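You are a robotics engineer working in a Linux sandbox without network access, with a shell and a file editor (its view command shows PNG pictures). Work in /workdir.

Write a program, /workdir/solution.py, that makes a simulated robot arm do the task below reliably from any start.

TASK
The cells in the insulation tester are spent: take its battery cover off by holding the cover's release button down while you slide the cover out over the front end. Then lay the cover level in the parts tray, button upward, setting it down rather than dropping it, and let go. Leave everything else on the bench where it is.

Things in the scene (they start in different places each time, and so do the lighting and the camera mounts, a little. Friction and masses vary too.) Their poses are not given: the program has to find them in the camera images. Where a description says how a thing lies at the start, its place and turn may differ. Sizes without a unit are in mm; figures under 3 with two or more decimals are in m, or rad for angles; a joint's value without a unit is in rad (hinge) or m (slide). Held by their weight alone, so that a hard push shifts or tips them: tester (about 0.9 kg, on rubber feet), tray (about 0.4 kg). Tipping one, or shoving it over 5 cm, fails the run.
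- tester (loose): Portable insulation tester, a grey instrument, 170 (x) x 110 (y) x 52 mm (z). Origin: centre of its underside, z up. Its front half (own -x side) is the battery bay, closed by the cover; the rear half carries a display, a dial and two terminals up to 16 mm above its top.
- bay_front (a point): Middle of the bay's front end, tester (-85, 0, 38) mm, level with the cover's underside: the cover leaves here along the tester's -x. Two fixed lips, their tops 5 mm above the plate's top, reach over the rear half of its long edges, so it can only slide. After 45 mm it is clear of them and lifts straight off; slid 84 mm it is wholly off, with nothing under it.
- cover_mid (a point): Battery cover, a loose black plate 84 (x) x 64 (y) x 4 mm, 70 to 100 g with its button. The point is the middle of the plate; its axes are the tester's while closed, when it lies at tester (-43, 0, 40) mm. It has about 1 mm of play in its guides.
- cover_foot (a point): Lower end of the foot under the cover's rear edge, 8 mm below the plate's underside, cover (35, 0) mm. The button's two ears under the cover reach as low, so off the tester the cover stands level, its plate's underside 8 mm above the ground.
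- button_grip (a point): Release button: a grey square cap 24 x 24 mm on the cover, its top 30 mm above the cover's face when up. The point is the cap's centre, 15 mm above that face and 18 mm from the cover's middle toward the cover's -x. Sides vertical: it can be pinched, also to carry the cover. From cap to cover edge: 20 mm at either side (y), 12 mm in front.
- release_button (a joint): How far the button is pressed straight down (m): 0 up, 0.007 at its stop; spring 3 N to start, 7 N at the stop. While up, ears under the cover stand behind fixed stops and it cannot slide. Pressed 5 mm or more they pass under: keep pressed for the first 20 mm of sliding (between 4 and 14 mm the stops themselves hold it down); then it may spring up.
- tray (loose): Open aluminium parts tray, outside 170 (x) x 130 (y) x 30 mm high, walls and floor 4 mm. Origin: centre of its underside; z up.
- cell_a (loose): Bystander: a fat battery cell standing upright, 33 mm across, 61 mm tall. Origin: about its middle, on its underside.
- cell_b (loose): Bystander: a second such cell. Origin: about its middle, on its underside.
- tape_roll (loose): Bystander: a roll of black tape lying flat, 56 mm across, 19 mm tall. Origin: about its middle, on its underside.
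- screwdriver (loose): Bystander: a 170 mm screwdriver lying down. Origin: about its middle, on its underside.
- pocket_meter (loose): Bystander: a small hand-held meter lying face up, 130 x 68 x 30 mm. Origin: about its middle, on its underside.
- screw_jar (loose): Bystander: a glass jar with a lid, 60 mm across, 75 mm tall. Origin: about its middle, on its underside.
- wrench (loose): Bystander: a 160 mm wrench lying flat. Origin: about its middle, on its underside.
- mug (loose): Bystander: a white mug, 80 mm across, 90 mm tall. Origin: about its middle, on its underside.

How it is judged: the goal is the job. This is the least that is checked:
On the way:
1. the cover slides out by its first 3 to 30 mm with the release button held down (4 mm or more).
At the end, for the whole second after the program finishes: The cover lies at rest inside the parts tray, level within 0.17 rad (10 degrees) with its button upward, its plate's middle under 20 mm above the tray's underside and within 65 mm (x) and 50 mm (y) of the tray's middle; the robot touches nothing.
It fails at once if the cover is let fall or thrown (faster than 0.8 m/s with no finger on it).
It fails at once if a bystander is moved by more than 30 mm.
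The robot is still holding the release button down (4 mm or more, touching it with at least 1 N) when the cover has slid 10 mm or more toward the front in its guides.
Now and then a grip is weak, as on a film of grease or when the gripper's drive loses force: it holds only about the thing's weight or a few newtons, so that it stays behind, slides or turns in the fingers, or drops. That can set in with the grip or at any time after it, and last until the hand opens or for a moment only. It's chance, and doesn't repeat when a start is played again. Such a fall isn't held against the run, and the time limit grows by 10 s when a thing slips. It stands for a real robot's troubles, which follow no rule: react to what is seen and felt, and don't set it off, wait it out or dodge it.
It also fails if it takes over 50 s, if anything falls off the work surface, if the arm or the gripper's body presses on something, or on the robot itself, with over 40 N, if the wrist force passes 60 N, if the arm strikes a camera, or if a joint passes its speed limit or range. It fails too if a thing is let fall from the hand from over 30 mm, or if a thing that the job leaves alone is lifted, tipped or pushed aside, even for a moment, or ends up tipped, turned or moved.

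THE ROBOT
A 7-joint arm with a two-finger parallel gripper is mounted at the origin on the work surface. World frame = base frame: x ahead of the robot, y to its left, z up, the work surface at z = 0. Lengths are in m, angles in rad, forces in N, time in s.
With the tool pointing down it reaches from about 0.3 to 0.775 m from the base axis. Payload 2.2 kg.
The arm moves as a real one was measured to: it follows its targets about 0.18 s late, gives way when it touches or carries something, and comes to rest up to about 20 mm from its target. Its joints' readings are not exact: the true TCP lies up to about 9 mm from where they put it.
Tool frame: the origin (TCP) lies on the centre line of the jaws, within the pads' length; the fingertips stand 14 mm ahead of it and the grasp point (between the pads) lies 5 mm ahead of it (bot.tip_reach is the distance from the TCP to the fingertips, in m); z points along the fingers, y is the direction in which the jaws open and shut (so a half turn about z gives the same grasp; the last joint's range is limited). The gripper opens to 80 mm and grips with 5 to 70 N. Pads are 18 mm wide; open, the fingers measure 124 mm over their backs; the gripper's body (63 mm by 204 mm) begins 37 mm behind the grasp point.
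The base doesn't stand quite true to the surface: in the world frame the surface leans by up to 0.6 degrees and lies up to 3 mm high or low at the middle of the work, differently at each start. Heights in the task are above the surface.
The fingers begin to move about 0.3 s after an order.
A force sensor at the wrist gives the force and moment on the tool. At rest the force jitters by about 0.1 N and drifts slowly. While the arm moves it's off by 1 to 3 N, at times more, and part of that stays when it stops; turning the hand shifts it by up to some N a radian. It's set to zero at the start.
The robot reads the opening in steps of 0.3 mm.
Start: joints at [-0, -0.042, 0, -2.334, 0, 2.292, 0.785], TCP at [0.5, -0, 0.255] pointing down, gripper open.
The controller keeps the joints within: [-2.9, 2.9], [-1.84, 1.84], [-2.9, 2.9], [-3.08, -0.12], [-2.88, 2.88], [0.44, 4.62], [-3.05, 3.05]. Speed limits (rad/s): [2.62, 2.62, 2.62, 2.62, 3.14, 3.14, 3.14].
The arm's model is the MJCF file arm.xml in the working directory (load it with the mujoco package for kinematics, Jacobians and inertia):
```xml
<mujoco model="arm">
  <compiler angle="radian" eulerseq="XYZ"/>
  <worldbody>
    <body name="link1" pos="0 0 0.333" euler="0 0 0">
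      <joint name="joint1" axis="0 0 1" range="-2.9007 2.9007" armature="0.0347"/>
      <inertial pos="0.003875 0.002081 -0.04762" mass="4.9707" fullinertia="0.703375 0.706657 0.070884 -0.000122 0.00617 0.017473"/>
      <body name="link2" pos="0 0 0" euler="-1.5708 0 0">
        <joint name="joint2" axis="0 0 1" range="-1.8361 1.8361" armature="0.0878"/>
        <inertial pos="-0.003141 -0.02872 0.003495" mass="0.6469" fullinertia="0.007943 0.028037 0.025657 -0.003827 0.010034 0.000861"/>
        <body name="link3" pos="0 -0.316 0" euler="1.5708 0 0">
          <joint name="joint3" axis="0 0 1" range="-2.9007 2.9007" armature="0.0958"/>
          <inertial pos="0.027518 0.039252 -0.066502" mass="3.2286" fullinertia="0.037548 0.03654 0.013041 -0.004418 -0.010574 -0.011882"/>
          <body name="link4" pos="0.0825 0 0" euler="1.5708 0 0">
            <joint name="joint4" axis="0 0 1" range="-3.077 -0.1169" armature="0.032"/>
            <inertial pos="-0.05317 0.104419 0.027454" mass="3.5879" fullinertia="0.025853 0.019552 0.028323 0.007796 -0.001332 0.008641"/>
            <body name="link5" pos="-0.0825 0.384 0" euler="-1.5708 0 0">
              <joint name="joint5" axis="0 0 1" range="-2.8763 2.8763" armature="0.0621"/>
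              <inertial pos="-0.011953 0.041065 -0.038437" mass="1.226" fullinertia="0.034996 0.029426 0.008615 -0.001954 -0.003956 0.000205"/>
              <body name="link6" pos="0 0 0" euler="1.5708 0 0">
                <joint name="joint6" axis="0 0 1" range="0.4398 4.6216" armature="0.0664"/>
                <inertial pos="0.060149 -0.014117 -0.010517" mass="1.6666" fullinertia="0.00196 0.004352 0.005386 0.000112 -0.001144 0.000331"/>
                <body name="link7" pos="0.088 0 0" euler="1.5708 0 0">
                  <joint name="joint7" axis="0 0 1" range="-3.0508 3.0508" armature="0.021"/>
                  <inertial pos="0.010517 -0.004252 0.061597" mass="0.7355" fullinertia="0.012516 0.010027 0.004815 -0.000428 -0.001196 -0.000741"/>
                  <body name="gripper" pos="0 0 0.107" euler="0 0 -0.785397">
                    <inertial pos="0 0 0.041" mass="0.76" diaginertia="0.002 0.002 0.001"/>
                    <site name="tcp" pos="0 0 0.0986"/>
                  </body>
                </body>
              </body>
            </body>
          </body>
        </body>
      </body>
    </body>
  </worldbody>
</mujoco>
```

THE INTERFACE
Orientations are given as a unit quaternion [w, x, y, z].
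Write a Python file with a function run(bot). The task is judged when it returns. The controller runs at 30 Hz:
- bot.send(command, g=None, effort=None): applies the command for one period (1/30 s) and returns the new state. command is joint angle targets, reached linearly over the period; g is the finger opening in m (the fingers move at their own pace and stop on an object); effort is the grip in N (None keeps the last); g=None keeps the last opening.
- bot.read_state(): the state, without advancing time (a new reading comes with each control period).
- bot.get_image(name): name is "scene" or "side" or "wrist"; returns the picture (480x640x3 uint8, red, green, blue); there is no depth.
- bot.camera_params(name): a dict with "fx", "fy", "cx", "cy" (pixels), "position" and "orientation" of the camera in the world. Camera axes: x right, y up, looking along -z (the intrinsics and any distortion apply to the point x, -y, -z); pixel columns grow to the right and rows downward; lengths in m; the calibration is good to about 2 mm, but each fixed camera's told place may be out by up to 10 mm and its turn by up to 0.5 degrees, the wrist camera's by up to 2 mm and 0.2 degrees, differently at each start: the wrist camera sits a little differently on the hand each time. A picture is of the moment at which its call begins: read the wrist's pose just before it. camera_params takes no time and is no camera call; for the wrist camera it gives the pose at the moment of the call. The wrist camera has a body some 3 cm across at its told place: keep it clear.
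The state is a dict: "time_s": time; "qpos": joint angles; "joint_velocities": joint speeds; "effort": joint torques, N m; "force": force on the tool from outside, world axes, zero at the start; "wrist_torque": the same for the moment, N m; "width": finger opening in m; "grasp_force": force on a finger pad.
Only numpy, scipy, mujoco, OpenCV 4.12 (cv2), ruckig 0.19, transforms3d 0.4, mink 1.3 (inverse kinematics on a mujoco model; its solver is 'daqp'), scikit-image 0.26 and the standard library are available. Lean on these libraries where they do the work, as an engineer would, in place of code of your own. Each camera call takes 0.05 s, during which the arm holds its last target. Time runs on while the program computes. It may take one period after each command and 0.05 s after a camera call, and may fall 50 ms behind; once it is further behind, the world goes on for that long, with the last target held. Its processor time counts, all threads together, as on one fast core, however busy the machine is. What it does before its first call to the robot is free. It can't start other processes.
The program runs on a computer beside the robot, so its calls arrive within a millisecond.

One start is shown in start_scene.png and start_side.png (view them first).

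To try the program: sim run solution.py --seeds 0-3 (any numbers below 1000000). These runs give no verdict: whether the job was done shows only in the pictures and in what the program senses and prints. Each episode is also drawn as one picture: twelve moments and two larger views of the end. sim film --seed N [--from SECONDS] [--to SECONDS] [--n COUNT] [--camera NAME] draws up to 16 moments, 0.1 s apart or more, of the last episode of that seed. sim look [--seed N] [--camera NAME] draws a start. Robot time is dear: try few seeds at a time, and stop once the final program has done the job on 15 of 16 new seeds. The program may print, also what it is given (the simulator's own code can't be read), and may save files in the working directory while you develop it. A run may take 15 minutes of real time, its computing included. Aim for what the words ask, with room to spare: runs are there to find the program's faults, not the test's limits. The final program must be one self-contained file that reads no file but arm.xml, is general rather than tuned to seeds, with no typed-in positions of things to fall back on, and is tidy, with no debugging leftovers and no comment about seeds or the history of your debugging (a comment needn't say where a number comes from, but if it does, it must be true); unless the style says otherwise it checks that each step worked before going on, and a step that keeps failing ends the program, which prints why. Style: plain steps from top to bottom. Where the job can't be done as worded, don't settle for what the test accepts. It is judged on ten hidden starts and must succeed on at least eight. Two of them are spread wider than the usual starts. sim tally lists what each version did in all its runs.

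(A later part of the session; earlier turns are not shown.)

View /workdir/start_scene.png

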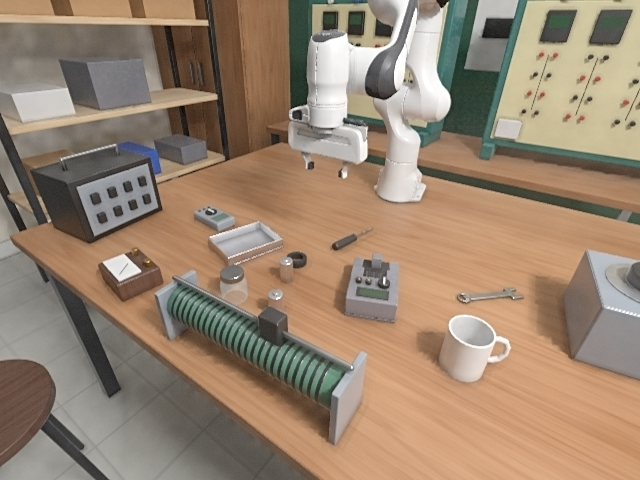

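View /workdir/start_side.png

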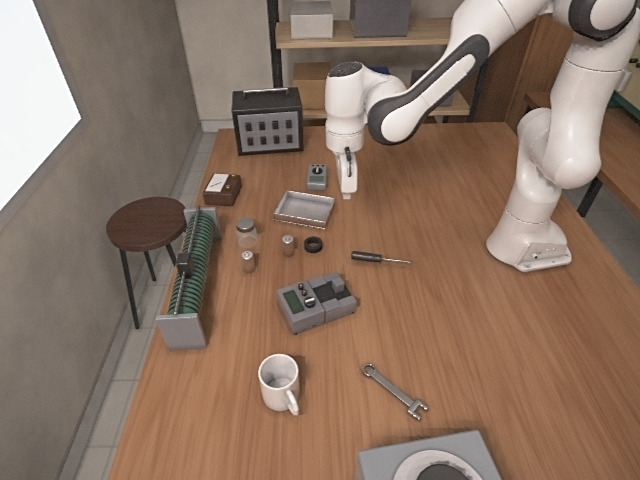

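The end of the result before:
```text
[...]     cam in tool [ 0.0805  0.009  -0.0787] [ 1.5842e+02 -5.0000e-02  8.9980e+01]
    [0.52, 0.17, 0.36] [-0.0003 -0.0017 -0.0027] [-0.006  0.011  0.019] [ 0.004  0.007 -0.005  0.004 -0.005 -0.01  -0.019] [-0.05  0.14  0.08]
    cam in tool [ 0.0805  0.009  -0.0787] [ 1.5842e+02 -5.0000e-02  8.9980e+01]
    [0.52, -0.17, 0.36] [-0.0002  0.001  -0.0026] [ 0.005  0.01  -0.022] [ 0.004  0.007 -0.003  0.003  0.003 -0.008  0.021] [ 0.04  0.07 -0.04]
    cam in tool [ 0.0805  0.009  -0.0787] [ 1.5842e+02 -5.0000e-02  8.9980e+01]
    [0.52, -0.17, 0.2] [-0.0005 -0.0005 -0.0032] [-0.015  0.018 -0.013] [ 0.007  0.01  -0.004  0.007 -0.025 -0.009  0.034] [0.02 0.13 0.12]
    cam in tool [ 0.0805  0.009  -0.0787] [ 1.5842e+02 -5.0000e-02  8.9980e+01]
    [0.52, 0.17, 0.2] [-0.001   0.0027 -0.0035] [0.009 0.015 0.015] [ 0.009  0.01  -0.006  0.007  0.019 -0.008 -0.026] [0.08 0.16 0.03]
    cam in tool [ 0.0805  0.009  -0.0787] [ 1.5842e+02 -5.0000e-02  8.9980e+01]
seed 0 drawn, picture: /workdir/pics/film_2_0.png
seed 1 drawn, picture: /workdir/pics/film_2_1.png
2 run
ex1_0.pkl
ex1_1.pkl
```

```bash
cd /workdir; python -c "
import cv2,numpy as np,pickle
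ims=[]
for k in (0,1):
    sh,log=pickle.load(open(f'data/ex1_{k}.pkl','rb'))
    ims+=[sh[i][3][...,::-1] for i in (3,4,5)]+[sh[i][3][...,::-1] for i in (6,7,2)]
cv2.imwrite('m.png',np.vstack([np.hstack(ims[k:k+3]) for k in (0,3,6,9)]))"
```

View /workdir/m.png

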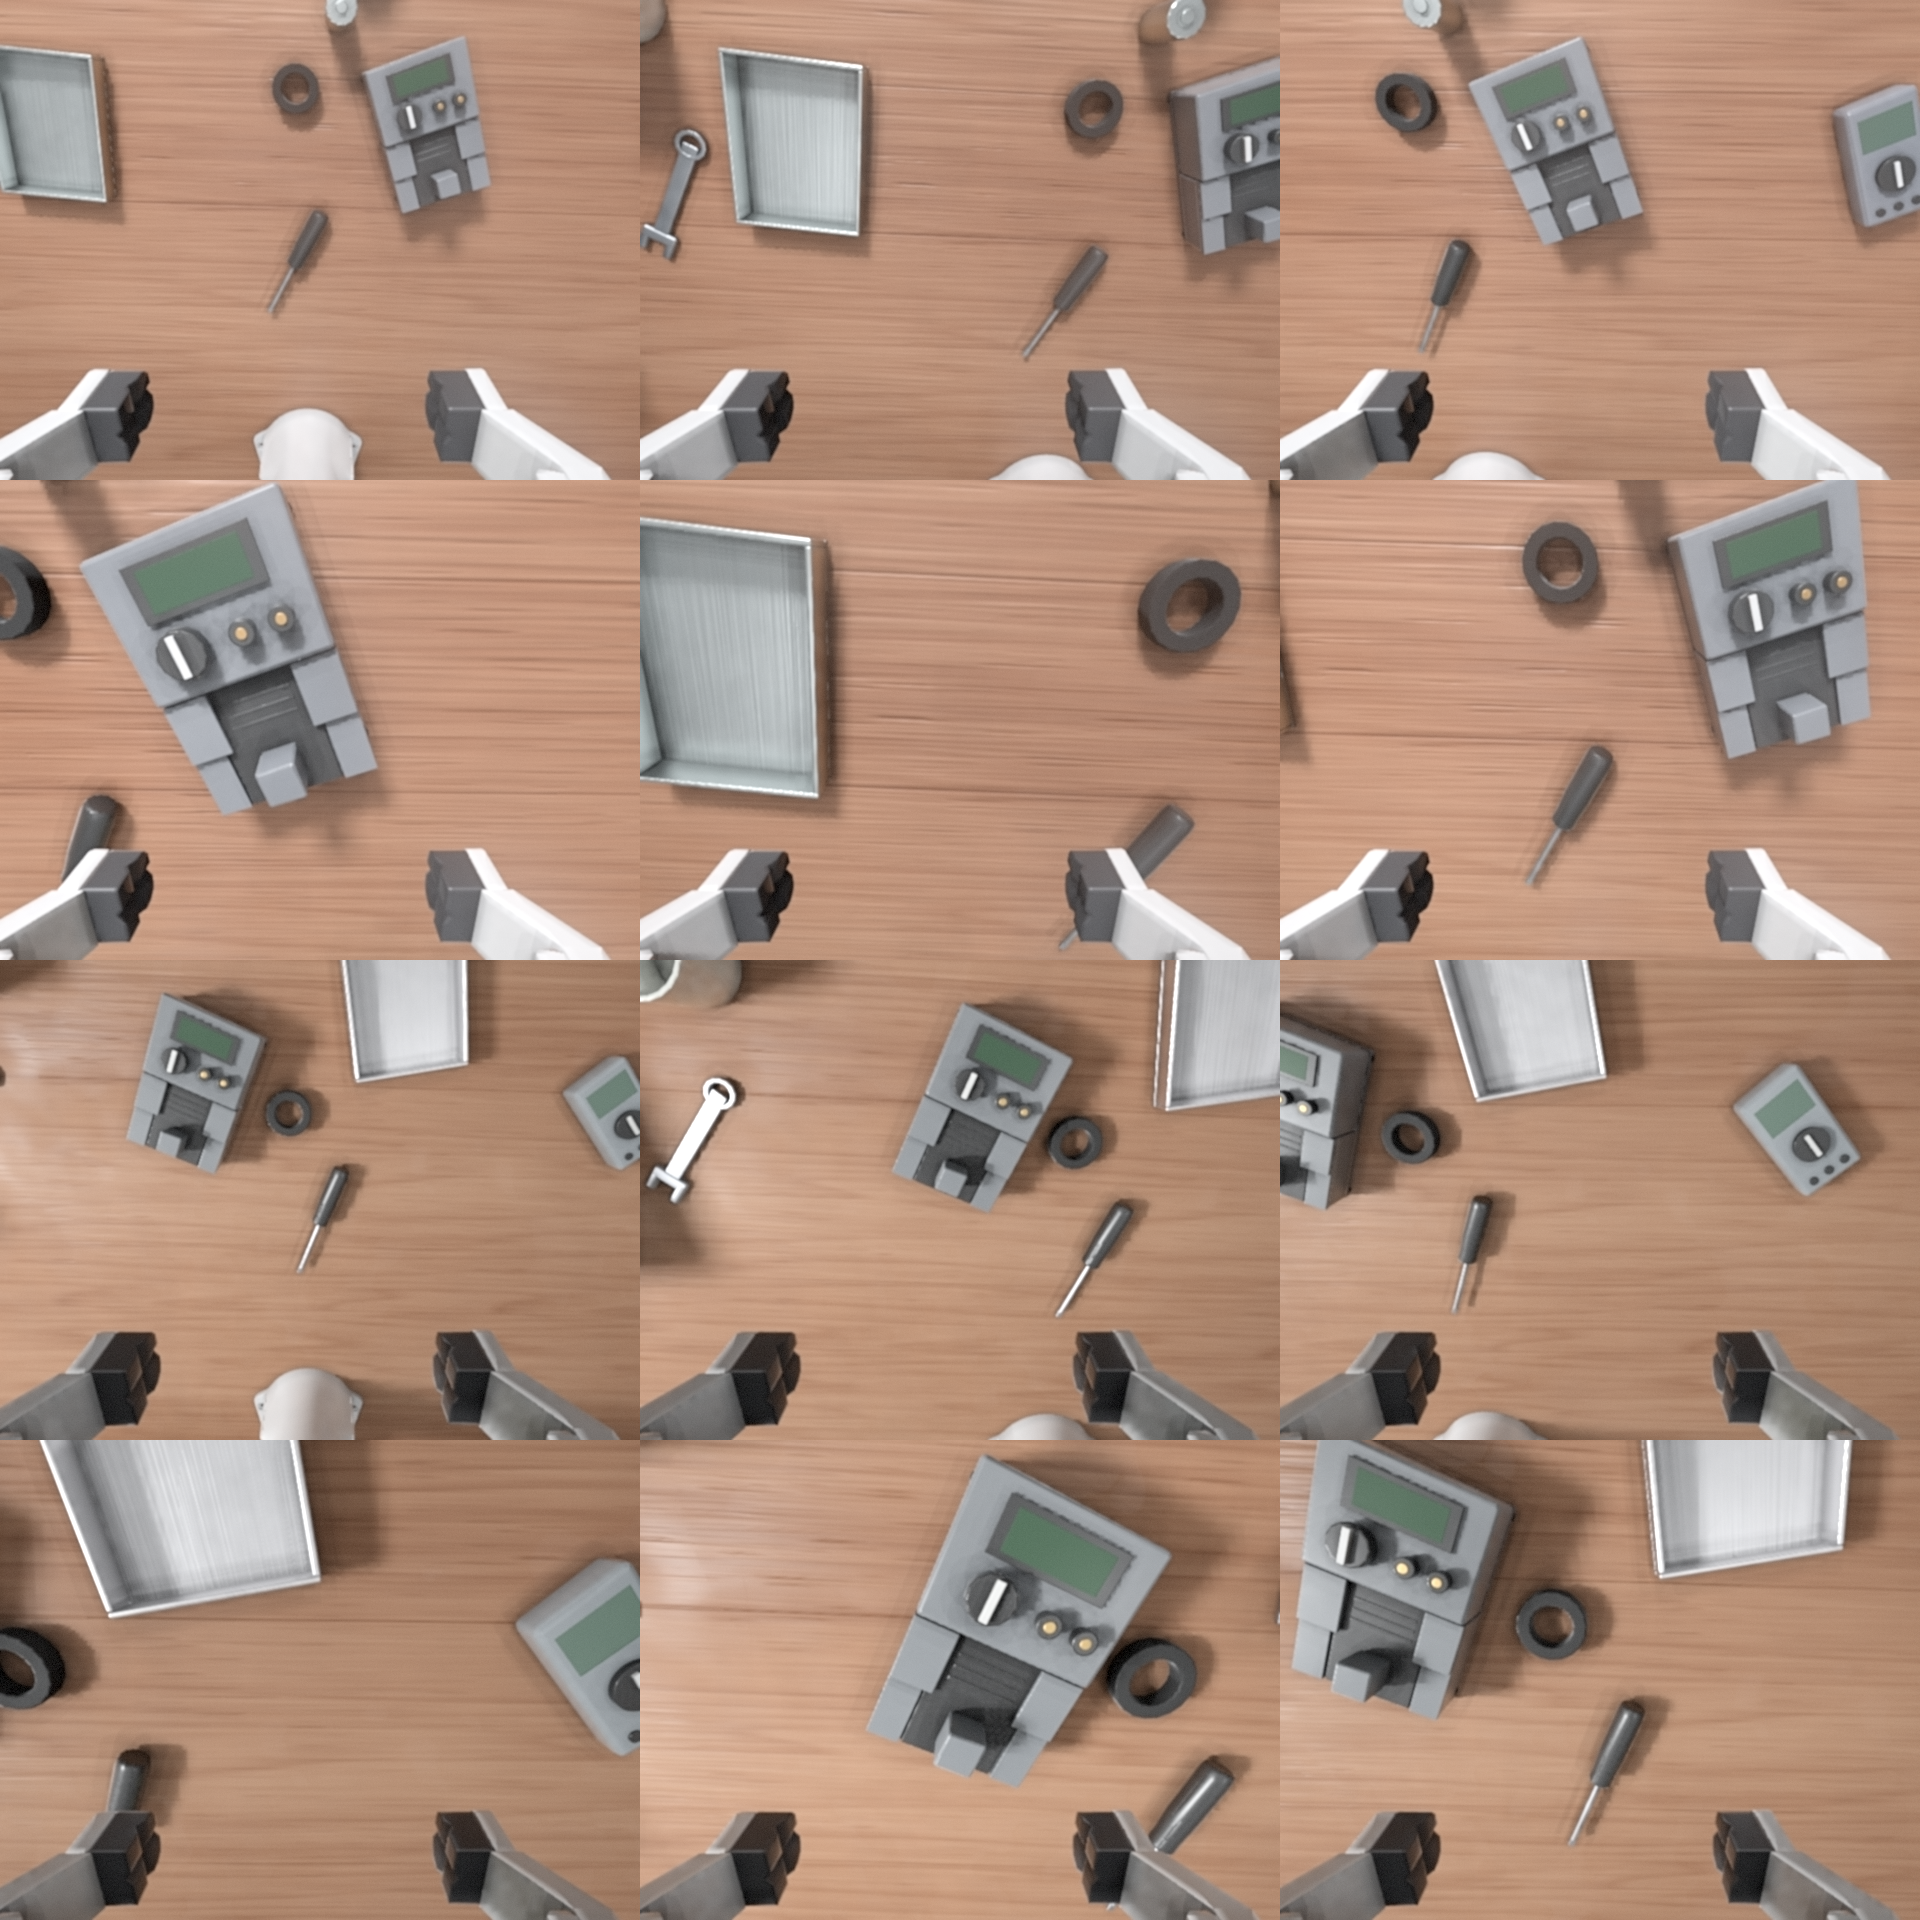

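```bash
cd /workdir; cat > meas.py <<'E'
import cv2,numpy as np,pickle
from scipy.spatial.transform import Rotation as Rot
from scipy.optimize import least_squares
def cam(c): return np.array(c['position']),Rot.from_quat(np.roll(c['orientation'],-1)).as_matrix()@np.diag([1,-1,-1.])
def proj(c,P):
    p,R=cam(c); v=(P-p)@R; return np.stack([c['fx']*v[...,0]/v[...,2]+c['cx'],c['fy']*v[...,1]/v[...,2]+c['cy']],-1)
out=[]
for k,i,pts in ((0,6,[(80,85),(277,2),(335,168),(166,226)]),(1,7,[(343,15),(531,113),(449,243),(276,174)])):
    sh,log=pickle.load(open(f'data/ex1_{k}.pkl','rb')); n,s,c,im=sh[i]
    M=np.array([[85,55,52],[85,-55,52],[0,-55,52],[0,55,52]])/1e3
    f=lambda x,M: M@Rot.from_euler('z',x[3]).as_matrix().T+x[:3]
    r=least_squares(lambda x:(proj(c,f(x,M))-pts).ravel(),[.55,0,0,0]); print(r.x,r.fun.round(1))
    for z in (.052,.042):
        X,Y=np.meshgrid(np.linspace(.1,-.1,801),np.linspace(.07,-.07,561),indexing='ij')
        uv=proj(c,f(r.x,np.stack([X,Y,X*0+z],-1))).astype('f4')
        o=cv2.remap(im[...,::-1],uv[...,0],uv[...,1],cv2.INTER_CUBIC)
        for a in range(0,801,40):
            for b in range(0,561,40): cv2.circle(o,(b,a),1,(0,0,255),-1)
        out.append(o)
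cv2.imwrite('m.png',np.vstack([np.hstack(out[:2]),np.hstack(out[2:])]))
E
python meas.py
```

View /workdir/m.png

```text
[ 0.53806652 -0.13861042 -0.00183283  0.33808591] [ 2.5  0.4  0.7  0.   0.  -2.8 -3.8  2.6]
[ 0.5309141   0.13840617  0.00076501 -0.40124406] [-0.7  0.1 -0.2 -2.  -1.5  3.3  2.4 -1. ]
```

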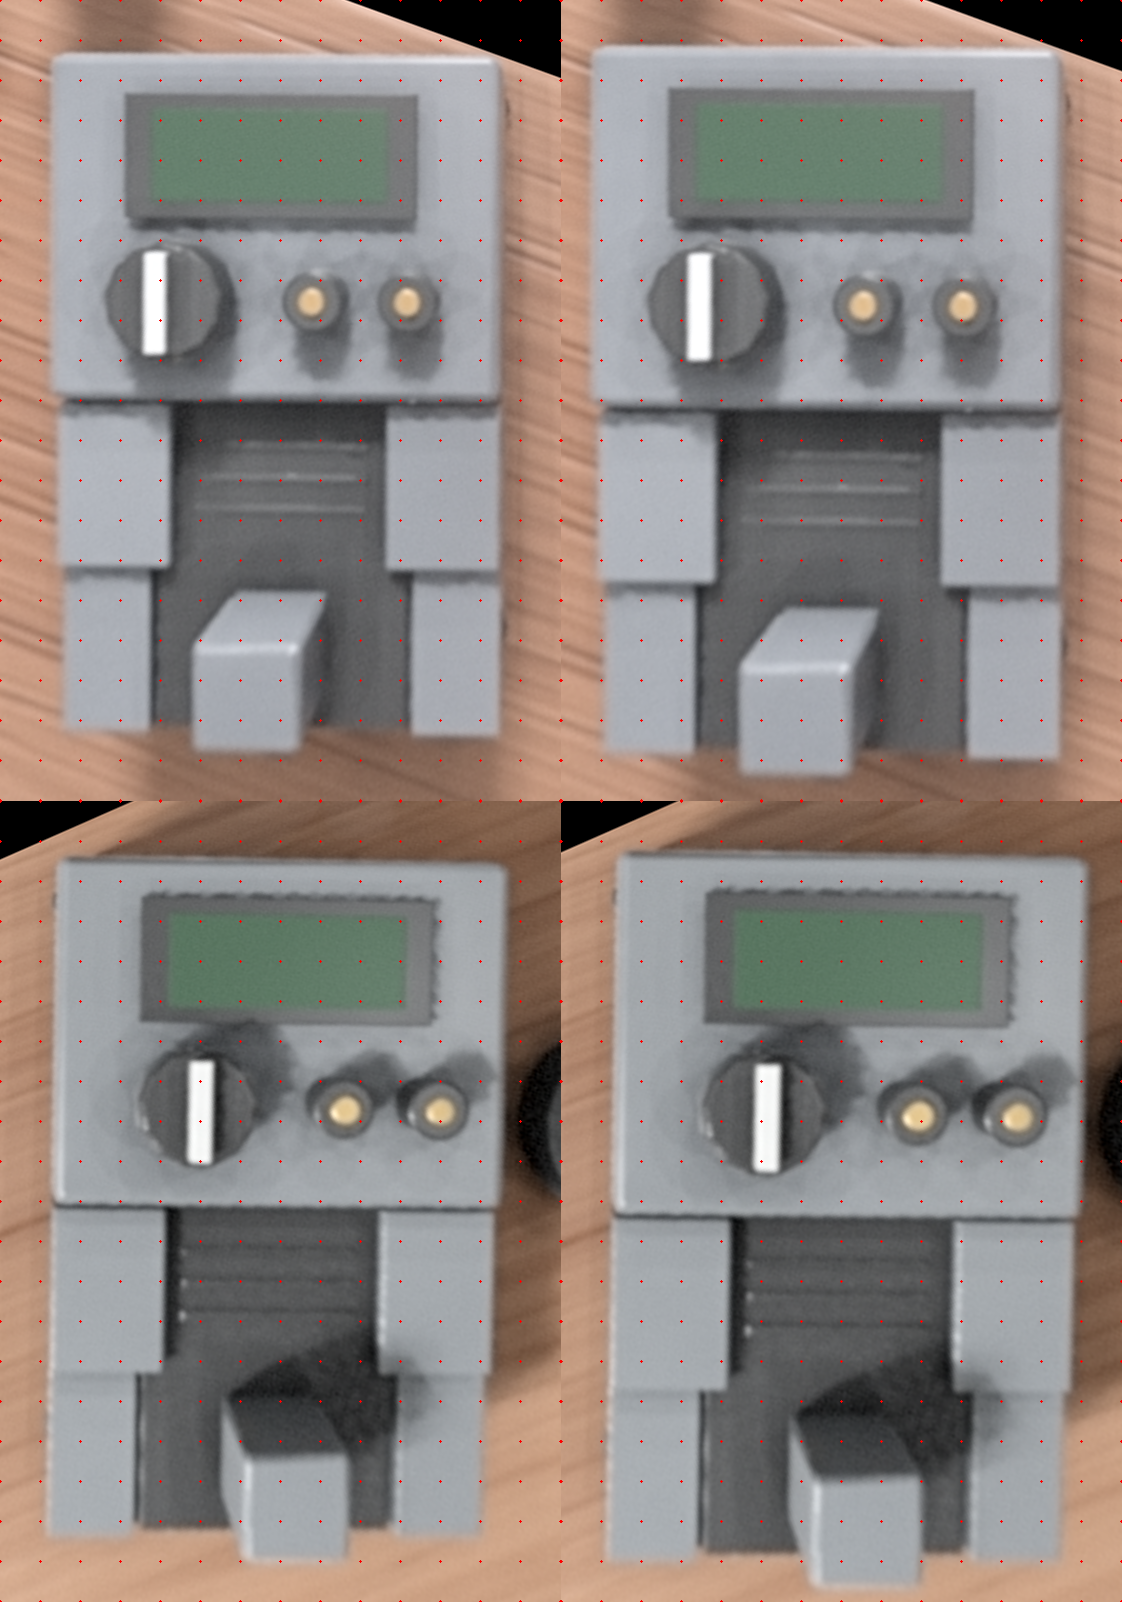

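```bash
cd /workdir; cat > solution.py <<'E'
"""Take the battery cover off the insulation tester and lay it in the parts tray.

Things are found by fitting edge models to wrist-camera pictures.  The cover is
pinched by its button, pressed, slid out, lifted and set down, and every step is
checked by force, finger opening or camera.

A pose is an array (x, y, z, yaw, pitch) in the world frame.
"""
from collections import deque

import cv2
import mink
import mujoco
import numpy as np
import ruckig
from scipy.optimize import least_squares
from scipy.spatial.transform import Rotation

DT = 1 / 30
MM = 1e-3
X, Y, Z, YAW, PITCH = range(5)

COVER_CLOSED = np.array([-43, 0, 40]) * MM   # plate's middle in the tester's frame
CAP_TOP = np.array([-18, 0, 32]) * MM        # in the cover's frame
COVER_STANDING = 10 * MM                     # plate's middle above what it stands on
TRAY_FLOOR = 4 * MM
CAP_WIDTH = 24 * MM

PINCH_DEPTH = 16 * MM                        # fingertips below the cap's top
OPENING = 46 * MM
GRIP = 45.0
PRESS = 9.0
PRESSED_SLIDE = 32 * MM
FULL_SLIDE = 57 * MM
CARRY_HEIGHT = 140 * MM                      # of the TCP above the bench
TRIES = 4


class StepFailed(Exception):
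    """A step did not have the effect it should have had."""


# ---------------------------------------------------------------- geometry

def wrap(angle):
    return (angle + np.pi) % (2 * np.pi) - np.pi


def rotation(pose):
    return Rotation.from_euler("ZY", pose[..., YAW:]).as_matrix()


def to_world(pose, points):
    return points @ np.swapaxes(rotation(pose), -1, -2) + (
        pose[:3] if pose.ndim == 1 else pose[:, None, :3])


def to_local(pose, points):
    return (points - pose[:3]) @ rotation(pose)


def level_pose(frame, point, turn=0.0):
    """The level pose at a point given in another pose's frame."""
    return np.r_[to_world(frame, np.asarray(point)), wrap(frame[YAW] + turn), 0.0]


def raised(pose, height):
    return pose + [0, 0, height, 0, 0]


# ---------------------------------------------------------------- vision

WOOD, GREEN, RED, BLUE = range(4)


class Model:
    """Level edges in mm, as (feature, z, corners): the feature is higher on their left."""

    def __init__(self, lines, piece=12):
        pieces = []
        for feature, z, corners in lines:
            corners = np.array([(x, y, z) for x, y in corners], float)
            for a, b in zip(corners, corners[1:]):
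                cuts = np.linspace(a, b, max(1, round(np.linalg.norm(b - a) / piece)) + 1) * MM
                pieces += [(feature, (p + q) / 2, q - p) for p, q in zip(cuts, cuts[1:])]
        self.feature, self.middle, self.along = map(np.array, zip(*pieces))
        self.left = np.cross([0, 0, 1], self.along)
        self.left /= np.linalg.norm(self.left, axis=1, keepdims=True)


def box(x0, x1, half_y):
    """Corners of a rectangle, with its inside on the left."""
    return [(x0, -half_y), (x1, -half_y), (x1, half_y), (x0, half_y), (x0, -half_y)]


def both_sides(feature, z, corners):
    return [(feature, z, corners), (feature, z, [(x, -y) for x, y in corners[::-1]])]


TESTER = Model([(GREEN, 54, box(50, 73, 30))]                          # display
               + both_sides(WOOD, 52, [(0, 55), (85, 55), (85, 0)])    # rear half
               + both_sides(WOOD, 47, [(-43, 55), (0, 55)])            # lips, outside
               + both_sides(RED, 47, [(-43, 27), (-3, 27)])            # lips, inside
               + both_sides(WOOD, 42, [(-85, 33), (-85, 55), (-43, 55)])
               + both_sides(RED, 42, [(-85, 33), (-45, 33)]))
TRAY = Model([(WOOD, 30, box(-85, 85, 65)[::-1])])
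COVER = Model([(RED, 2, box(-42, 42, 32)[::-1]), (BLUE, 32, box(-30, -6, 12))], piece=8)


class View:
    """One wrist-camera picture, as feature maps that can be sampled at world points."""

    def __init__(self, bot):
        self.camera = bot.camera_params("wrist")
        image = cv2.GaussianBlur(bot.get_image("wrist").astype(np.float32), (0, 0), 0.8) + 8
        self.position = np.asarray(self.camera["position"])
        turn = Rotation.from_quat(np.roll(self.camera["orientation"], -1))
        self.axes = turn.as_matrix() * [1, -1, -1]
        red, green, blue = cv2.split(np.log(image))
        self.maps = [np.clip((red - blue - 0.1) / 0.25, 0, 1),
                     np.clip((green - np.maximum(red, blue)) / 0.12, 0, 1),
                     red / 0.5, blue / 0.4]

    def sample(self, feature, points):
        """The feature at these points; NaN outside the picture."""
        local = ((points - self.position) @ self.axes).astype(np.float32)
        local = local.reshape(len(points), -1, 3)
        c = self.camera
        u = local[..., 0] / local[..., 2] * np.float32(c["fx"]) + np.float32(c["cx"] - 0.5)
        v = local[..., 1] / local[..., 2] * np.float32(c["fy"]) + np.float32(c["cy"] - 0.5)
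        values = cv2.remap(self.maps[feature], u, v, cv2.INTER_LINEAR, borderValue=np.nan)
        return values.reshape(points.shape[:-1])

    def contrast(self, model, poses, reach):
        """For each pose, the mean step (-1 to 1) of the features across the model's edges."""
        total = np.zeros(len(poses))
        for feature in np.unique(model.feature):
            own = model.feature == feature
            left, right = (self.sample(feature, to_world(poses, model.middle[own] + d * model.left[own]))
                           for d in (reach, -reach))
            total += np.nansum(np.clip(left - right, -1, 1), axis=1)
        return total / len(model.feature)

    def best(self, model, poses, reach):
        batches = np.array_split(poses, len(poses) // 2000 + 1)
        return poses[np.argmax(np.concatenate([self.contrast(model, b, reach) for b in batches]))]

    def edges(self, model, pose, reach):
        """World points of the strongest step near each piece of edge, and the steps' sizes."""
        offsets = np.linspace(-1, 1, 25) * reach
        points = (model.middle[:, None, None]
                  + offsets[:, None, None] * model.left[:, None, None]
                  + np.linspace(-0.35, 0.35, 5)[:, None] * model.along[:, None, None])
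        half = 2.5 * np.linalg.norm(pose[:3] - self.position) / self.camera["fx"]
        step = np.zeros(points.shape[:2])
        for feature in np.unique(model.feature):
            own = model.feature == feature
            shift = half * model.left[own, None, None]
            left, right = (self.sample(feature, to_world(pose, points[own] + d)) for d in (shift, -shift))
            step[own] = np.nan_to_num((left - right).mean(axis=2))
        size = step.max(axis=1)
        weight = np.maximum(step - 0.8 * size[:, None], 0) + 1e-9
        offset = weight @ offsets / weight.sum(axis=1)
        return to_world(pose, model.middle + offset[:, None] * model.left), size

    def fit(self, model, pose, free, reaches=(8, 4, 2)):
        """Refine the free parts of a pose; also return the share of edges that agree with it."""
        pose, free = pose.copy(), list(free)
        for reach in reaches:
            points, size = self.edges(model, pose, reach * MM)
            seen = size > 0.25
            start = pose[free]

            def misses(values):
                pose[free] = values
                eye, rays = to_local(pose, self.position), (points - self.position) @ rotation(pose)
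                hits = eye + rays * ((model.middle[:, 2] - eye[2]) / rays[:, 2])[:, None]
                across = np.sum((hits - model.middle) * model.left, axis=1)
                return np.r_[across[seen] / MM, 30 * (values - start)]

            result = least_squares(misses, start, loss="cauchy", f_scale=reach / 4, max_nfev=15)
            agree = np.abs(misses(result.x)[:-len(free)]) < 1.5
        return pose, agree.sum() / len(seen)


def search(view, model, places, turns, reach):
    """The model's best level pose among the places that don't show bare bench."""
    places = places[view.sample(WOOD, places + [0, 0, model.middle[:, 2].min()]) < 0.5]
    if len(places) == 0:
        raise StepFailed("there is only bare bench in view")
    poses = np.c_[np.repeat(places, len(turns), axis=0), np.tile(turns, len(places))]
    return view.best(model, np.c_[poses, np.zeros(len(poses))], reach)


def grid(xs, ys, z, step):
    x, y = np.meshgrid(np.arange(*xs, step), np.arange(*ys, step))
    return np.c_[x.ravel(), y.ravel(), np.full(x.size, z)]


# ---------------------------------------------------------------- arm

class Arm:
    """Cartesian control of the hand.  In a hand pose, zero yaw and pitch point the fingers down."""

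    DOWN = np.diag([1.0, -1.0, -1.0])
    LAG_STEPS = 6

    def __init__(self, bot):
        model = mujoco.MjModel.from_xml_path("arm.xml")
        self.bot = bot
        self.state = bot.read_state()
        self.sensed = mink.Configuration(model, self.state["qpos"])
        self.ordered = mink.Configuration(model, self.state["qpos"])
        self.hand_task = mink.FrameTask("tcp", "site", position_cost=1.0, orientation_cost=0.5)
        self.posture_task = mink.PostureTask(model, cost=[1e-3, 1e-3, 2e-2, 1e-3, 1e-3, 1e-3, 1e-3])
        self.posture_task.set_target(self.state["qpos"])
        self.limits = [mink.ConfigurationLimit(model, min_distance_from_limits=0.05),
                       mink.VelocityLimit(model, {f"joint{i}": 2.0 for i in range(1, 8)})]
        self.forces = deque([np.zeros(3)], maxlen=3)
        self.force_zero = np.zeros(3)
        self.sense()
        self.target = self.pose.copy()
        self.history = deque([self.target.copy()], maxlen=self.LAG_STEPS)
        self.trim = np.zeros(6)

    def sense(self):
        self.sensed.update(self.state["qpos"])
        tcp = self.sensed.get_transform_frame_to_world("tcp", "site")
        self.turn = tcp.rotation().as_matrix() @ self.DOWN
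        self.pose = np.r_[tcp.translation(), Rotation.from_matrix(self.turn).as_euler("ZYX")[:2]]
        self.forces.append(self.state["force"])

    @property
    def force(self):
        """Force on the hand since the last taring, along the target's axes (z up)."""
        return (np.mean(self.forces, axis=0) - self.force_zero) @ rotation(self.target)

    def tare(self):
        self.force_zero = np.mean(self.forces, axis=0)

    def step(self, stiff=(1, 1, 1), **fingers):
        """One control period.  The trim integrates the arm's sag away along the stiff axes."""
        due = self.history[0]
        axes = rotation(due)
        self.trim[:3] += 2.5 * DT * axes @ ((due[:3] - self.pose[:3]) @ axes * stiff)
        self.trim[3:] += 2.0 * DT * Rotation.from_matrix(axes @ self.turn.T).as_rotvec()
        self.trim = np.clip(self.trim, *np.outer([-1, 1], [0.025] * 3 + [0.06] * 3))
        turn = Rotation.from_rotvec(self.trim[3:]).as_matrix() @ rotation(self.target) @ self.DOWN
        self.hand_task.set_target(mink.SE3.from_rotation_and_translation(
            mink.SO3.from_matrix(turn), self.target[:3] + self.trim[:3]))
        for _ in range(2):
            speed = mink.solve_ik(self.ordered, [self.hand_task, self.posture_task], DT / 2,
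                                  "daqp", damping=1e-4, limits=self.limits)
            self.ordered.integrate_inplace(speed, DT / 2)
        self.state = self.bot.send(self.ordered.q, **fingers)
        self.history.append(self.target.copy())
        self.sense()

    def wait(self, seconds, stiff=(1, 1, 1), **fingers):
        for _ in range(round(seconds / DT)):
            self.step(stiff, **fingers)

    def move(self, goal, speed=0.4, accel=1.2, check=None, stiff=(1, 1, 1)):
        """Go to a pose in a straight line, calling check() every period."""
        plan = ruckig.InputParameter(5)
        plan.current_position, plan.target_position = self.target, goal
        plan.max_velocity = [speed] * 3 + [1.3] * 2
        plan.max_acceleration = [accel] * 3 + [4.0] * 2
        plan.max_jerk = [6 * accel] * 3 + [24.0] * 2
        plan.synchronization = ruckig.Synchronization.Phase
        path = ruckig.Trajectory(5)
        ruckig.Ruckig(5).calculate(plan, path)
        for t in np.arange(DT, path.duration + DT, DT):
            self.target = np.array(path.at_time(min(t, path.duration))[0])
            self.step(stiff)
            if check:
                check()

    def settle(self, tolerance=1.0 * MM):
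        """Wait until the hand rests at its target."""
        self.wait(0.25)
        for _ in range(round(1.2 / DT)):
            error = np.abs(self.pose - self.target)
            if (error[:3].max() < tolerance and error[3:].max() < 8 * tolerance
                    and np.abs(self.state["joint_velocities"]).max() < 0.03):
                return
            self.step()

    def accept_pose(self):
        """Take the hand's present position as its target, leaving the order to the joints as it is."""
        self.trim[:3] += self.target[:3] - self.pose[:3]
        self.target[:3] = self.pose[:3]
        self.history = deque([self.target.copy()], maxlen=self.LAG_STEPS)

    def look(self, pose=None):
        if pose is not None:
            self.move(pose)
            self.settle(5 * MM)
        return View(self.bot)


# ---------------------------------------------------------------- steps

def survey(arm):
    """Rough poses of the tester and the tray, from high above with the camera facing down."""
    view = arm.look(np.array([0.50, 0.0, 0.52, 0.0, -0.36]))
    places = grid((0.3, 0.8), (-0.45, 0.45), 0.0, 8 * MM)
    tester = search(view, TESTER, places, np.radians(np.arange(-135, 136, 7.5)), 7 * MM)
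    places = places[np.linalg.norm(places - tester[:3], axis=1) > 0.11]
    tray = search(view, TRAY, places, np.radians(np.arange(-90, 90, 7.5)), 9 * MM)
    return view.fit(TESTER, tester, (X, Y, YAW))[0], view.fit(TRAY, tray, (X, Y, YAW))[0]


def measure(arm, name, model, pose, viewpoint):
    """Refine a thing's pose from a viewpoint above it; return the pose and the picture."""
    for _ in range(TRIES):
        view = arm.look(level_pose(pose, viewpoint[:3]) + np.r_[0, 0, 0, 0, viewpoint[3]])
        pose, _ = view.fit(model, pose, (X, Y, YAW), (14, 8))
        pose, share = view.fit(model, pose, (X, Y, Z, YAW), (6, 3, 2))
        print(name, pose.round(4), round(share, 2))
        if share > 0.55 and abs(pose[Z]) < 25 * MM:
            return pose, view
    raise StepFailed(f"the {name} could not be recognised")


def slid_out(tester, cover):
    return COVER_CLOSED[0] - to_local(tester, cover[:3])[0]


def cover_in_guides(view, tester):
    poses = np.array([level_pose(tester, COVER_CLOSED - [s * MM, 0, 0]) for s in np.arange(-1, 50, 0.5)])
    cover = view.best(COVER, poses, 1.5 * MM)
    print("slide", slid_out(tester, cover), view.contrast(COVER, cover[None], 1.5 * MM))
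    return cover


def check_grip(arm):
    if abs(arm.state["width"] - CAP_WIDTH) > 5 * MM:
        raise StepFailed("the button is not between the fingers")


def pinch(arm, cover):
    grasp = level_pose(cover, CAP_TOP + [0, 0, arm.bot.tip_reach - PINCH_DEPTH])
    arm.step(g=OPENING, effort=GRIP)
    arm.move(raised(grasp, PINCH_DEPTH + 12 * MM))
    arm.settle(2 * MM)
    arm.tare()

    def check():
        if np.linalg.norm(arm.force) > 6:
            raise StepFailed("the fingers met something on the way down")

    arm.move(grasp, speed=0.06, check=check)
    arm.settle()
    arm.tare()
    arm.wait(0.9, stiff=(0, 0, 0), g=0.0, effort=GRIP)
    check_grip(arm)
    arm.accept_pose()


def press_and_slide(arm, tester, cover):
    start = arm.pose.copy()

    def regulate():
        arm.trim[Z] -= np.clip(3e-3 * (PRESS - arm.force[Z]), -0.02, 0.02) * DT
        if start[Z] - arm.pose[Z] > 11 * MM:
            raise StepFailed("the fingers slid down the button")
        if arm.force[X] > 11:
            raise StepFailed("the cover does not slide")
        check_grip(arm)

    for _ in range(round(3 / DT)):
        arm.step((1, 0, 0))
        regulate()
        if arm.force[Z] > PRESS - 0.7:
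            break
    print("pressed", start[Z] - arm.pose[Z], arm.force)
    rest = PRESSED_SLIDE - slid_out(tester, cover)
    arm.move(level_pose(arm.target, [-rest, 0, 0]), speed=0.025, accel=0.1, check=regulate, stiff=(1, 0, 0))
    for _ in range(10):
        arm.step((1, 0, 0))
        regulate()
    arm.look()
    arm.accept_pose()
    arm.move(np.r_[arm.target[:2], start[Z:Z + 1], arm.target[3:]], stiff=(1, 0, 1))
    arm.wait(0.7, (1, 0, 1))
    arm.move(level_pose(arm.target, [PRESSED_SLIDE - FULL_SLIDE, 0, 0]), speed=0.04, accel=0.2, stiff=(1, 0, 1))
    arm.wait(0.4, (1, 0, 1))
    arm.look()


def run(bot):
    arm = Arm(bot)
    tester, tray = survey(arm)
    print(tester, tray)
    tray, _ = measure(arm, "tray", TRAY, tray, [-0.07, 0, 0.22, -0.3])
    tester, view = measure(arm, "tester", TESTER, tester, [-0.045, 0, 0.19, -0.1])
    cover = cover_in_guides(view, tester)
    pinch(arm, cover)
    arm.look()
    press_and_slide(arm, tester, cover)
    arm.move(np.r_[arm.target[:2], CARRY_HEIGHT, arm.target[3:]], speed=0.15, accel=0.5)
    arm.wait(0.3)
    arm.look()
    turn = np.pi / 2 * np.sign(arm.target[YAW] - tray[YAW])
    rest = level_pose(tray, [0, 0, TRAY_FLOOR + COVER_STANDING], turn)
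    goal = level_pose(rest, CAP_TOP + [0, 0, bot.tip_reach - PINCH_DEPTH])
    arm.move(np.r_[goal[:2], CARRY_HEIGHT, goal[3:]], speed=0.3, accel=0.6)
    arm.move(raised(goal, 0.03), speed=0.15, accel=0.5)
    arm.settle(2 * MM)
    arm.look()
    arm.tare()
    while arm.force[Z] < 3 and arm.pose[Z] > goal[Z] - 0.02:
        arm.target[Z] -= 0.02 * DT
        arm.step()
    print("down", arm.pose[Z] - goal[Z])
    arm.accept_pose()
    arm.wait(0.9, (0, 0, 0), g=OPENING)
    arm.move(raised(arm.target, 0.12))
    arm.settle(5 * MM)
    arm.look()
E
cat > wrap.py <<'E'


_run = run
class _Rec:
    def __init__(s, bot): s.b=bot; s.log=[]; s.shots=[]; s.tip_reach=bot.tip_reach; s.mem={}
    def read_state(s): return s.b.read_state()
    def camera_params(s,n): return s.b.camera_params(n)
    def get_image(s,n):
        st=s.b.read_state(); c=s.b.camera_params(n); im=s.b.get_image(n); s.shots.append((n,st,c,im)); return im
    def send(s,q,g=None,effort=None):
        import sys
        f=sys._getframe(1); a=f.f_locals['self']; names=[]
        while f: names.append(f.f_code.co_name); f=f.f_back
        if '_inject' in globals(): g,effort=_inject(s,a,names,g,effort)
        st=s.b.send(q,g=g,effort=effort); s.log.append((np.array(q),st,a.target.copy(),a.trim.copy(),a.force_zero.copy(),a.pose.copy(),names)); return st
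def run(bot):
    import pickle,time
    r=_Rec(bot)
    try: _run(r)
    finally:
        n='data/r_%d.pkl'%(time.time()*1000%1e8); print(n); pickle.dump((r.shots,r.log),open(n,'wb'))
E
cat solution.py wrap.py > dev.py; sim run dev.py --seeds 0-1
```

```text
seed 0: ran (27.94 s, 0.42 s of it while the program computed)
  peaks (forces smoothed over 0.04 s; joint_speed as a share of its limit): {'wrist_N': 15.35, 'joint_speed': 0.78}
  printed:
    [ 0.54024066  0.1463624   0.         -0.42822564  0.        ] [ 0.64518976 -0.09596275  0.          0.15240044  0.        ]
    tray [ 0.6395 -0.1035  0.0097  0.1554  0.    ] 1.0
    tester [ 0.5299  0.1423  0.01   -0.4141  0.    ] 1.0
    slide -0.0010000000000000078 [0.52632181]
    pressed 0.007354631177291987 [-2.03816686 -2.53798225  9.07468467]
    down -0.0007950108281790935
    data/r_18897434.pkl
seed 1: ran (30.05 s, 0.37 s of it while the program computed)
  peaks (forces smoothed over 0.04 s; joint_speed as a share of its limit): {'wrist_N': 15.22, 'joint_speed': 0.6}
  printed:
    [ 0.53802985 -0.13409933  0.          0.3230708   0.        ] [ 0.53797829  0.32554445  0.         -0.09407286  0.        ]
    tray [ 0.526   0.3263  0.0088 -0.0939  0.    ] 1.0
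    tester [ 0.5367 -0.1398  0.0073  0.3299  0.    ] 0.93
    slide -0.0010000000000000078 [0.55668867]
    pressed 0.007257256835491485 [-2.46032352  1.59745521  8.34363936]
    down -0.0012300986840562897
    data/r_18898991.pkl
seed 0 drawn, picture: /workdir/pics/film_4_0.png
seed 1 drawn, picture: /workdir/pics/film_4_1.png
2 run
```

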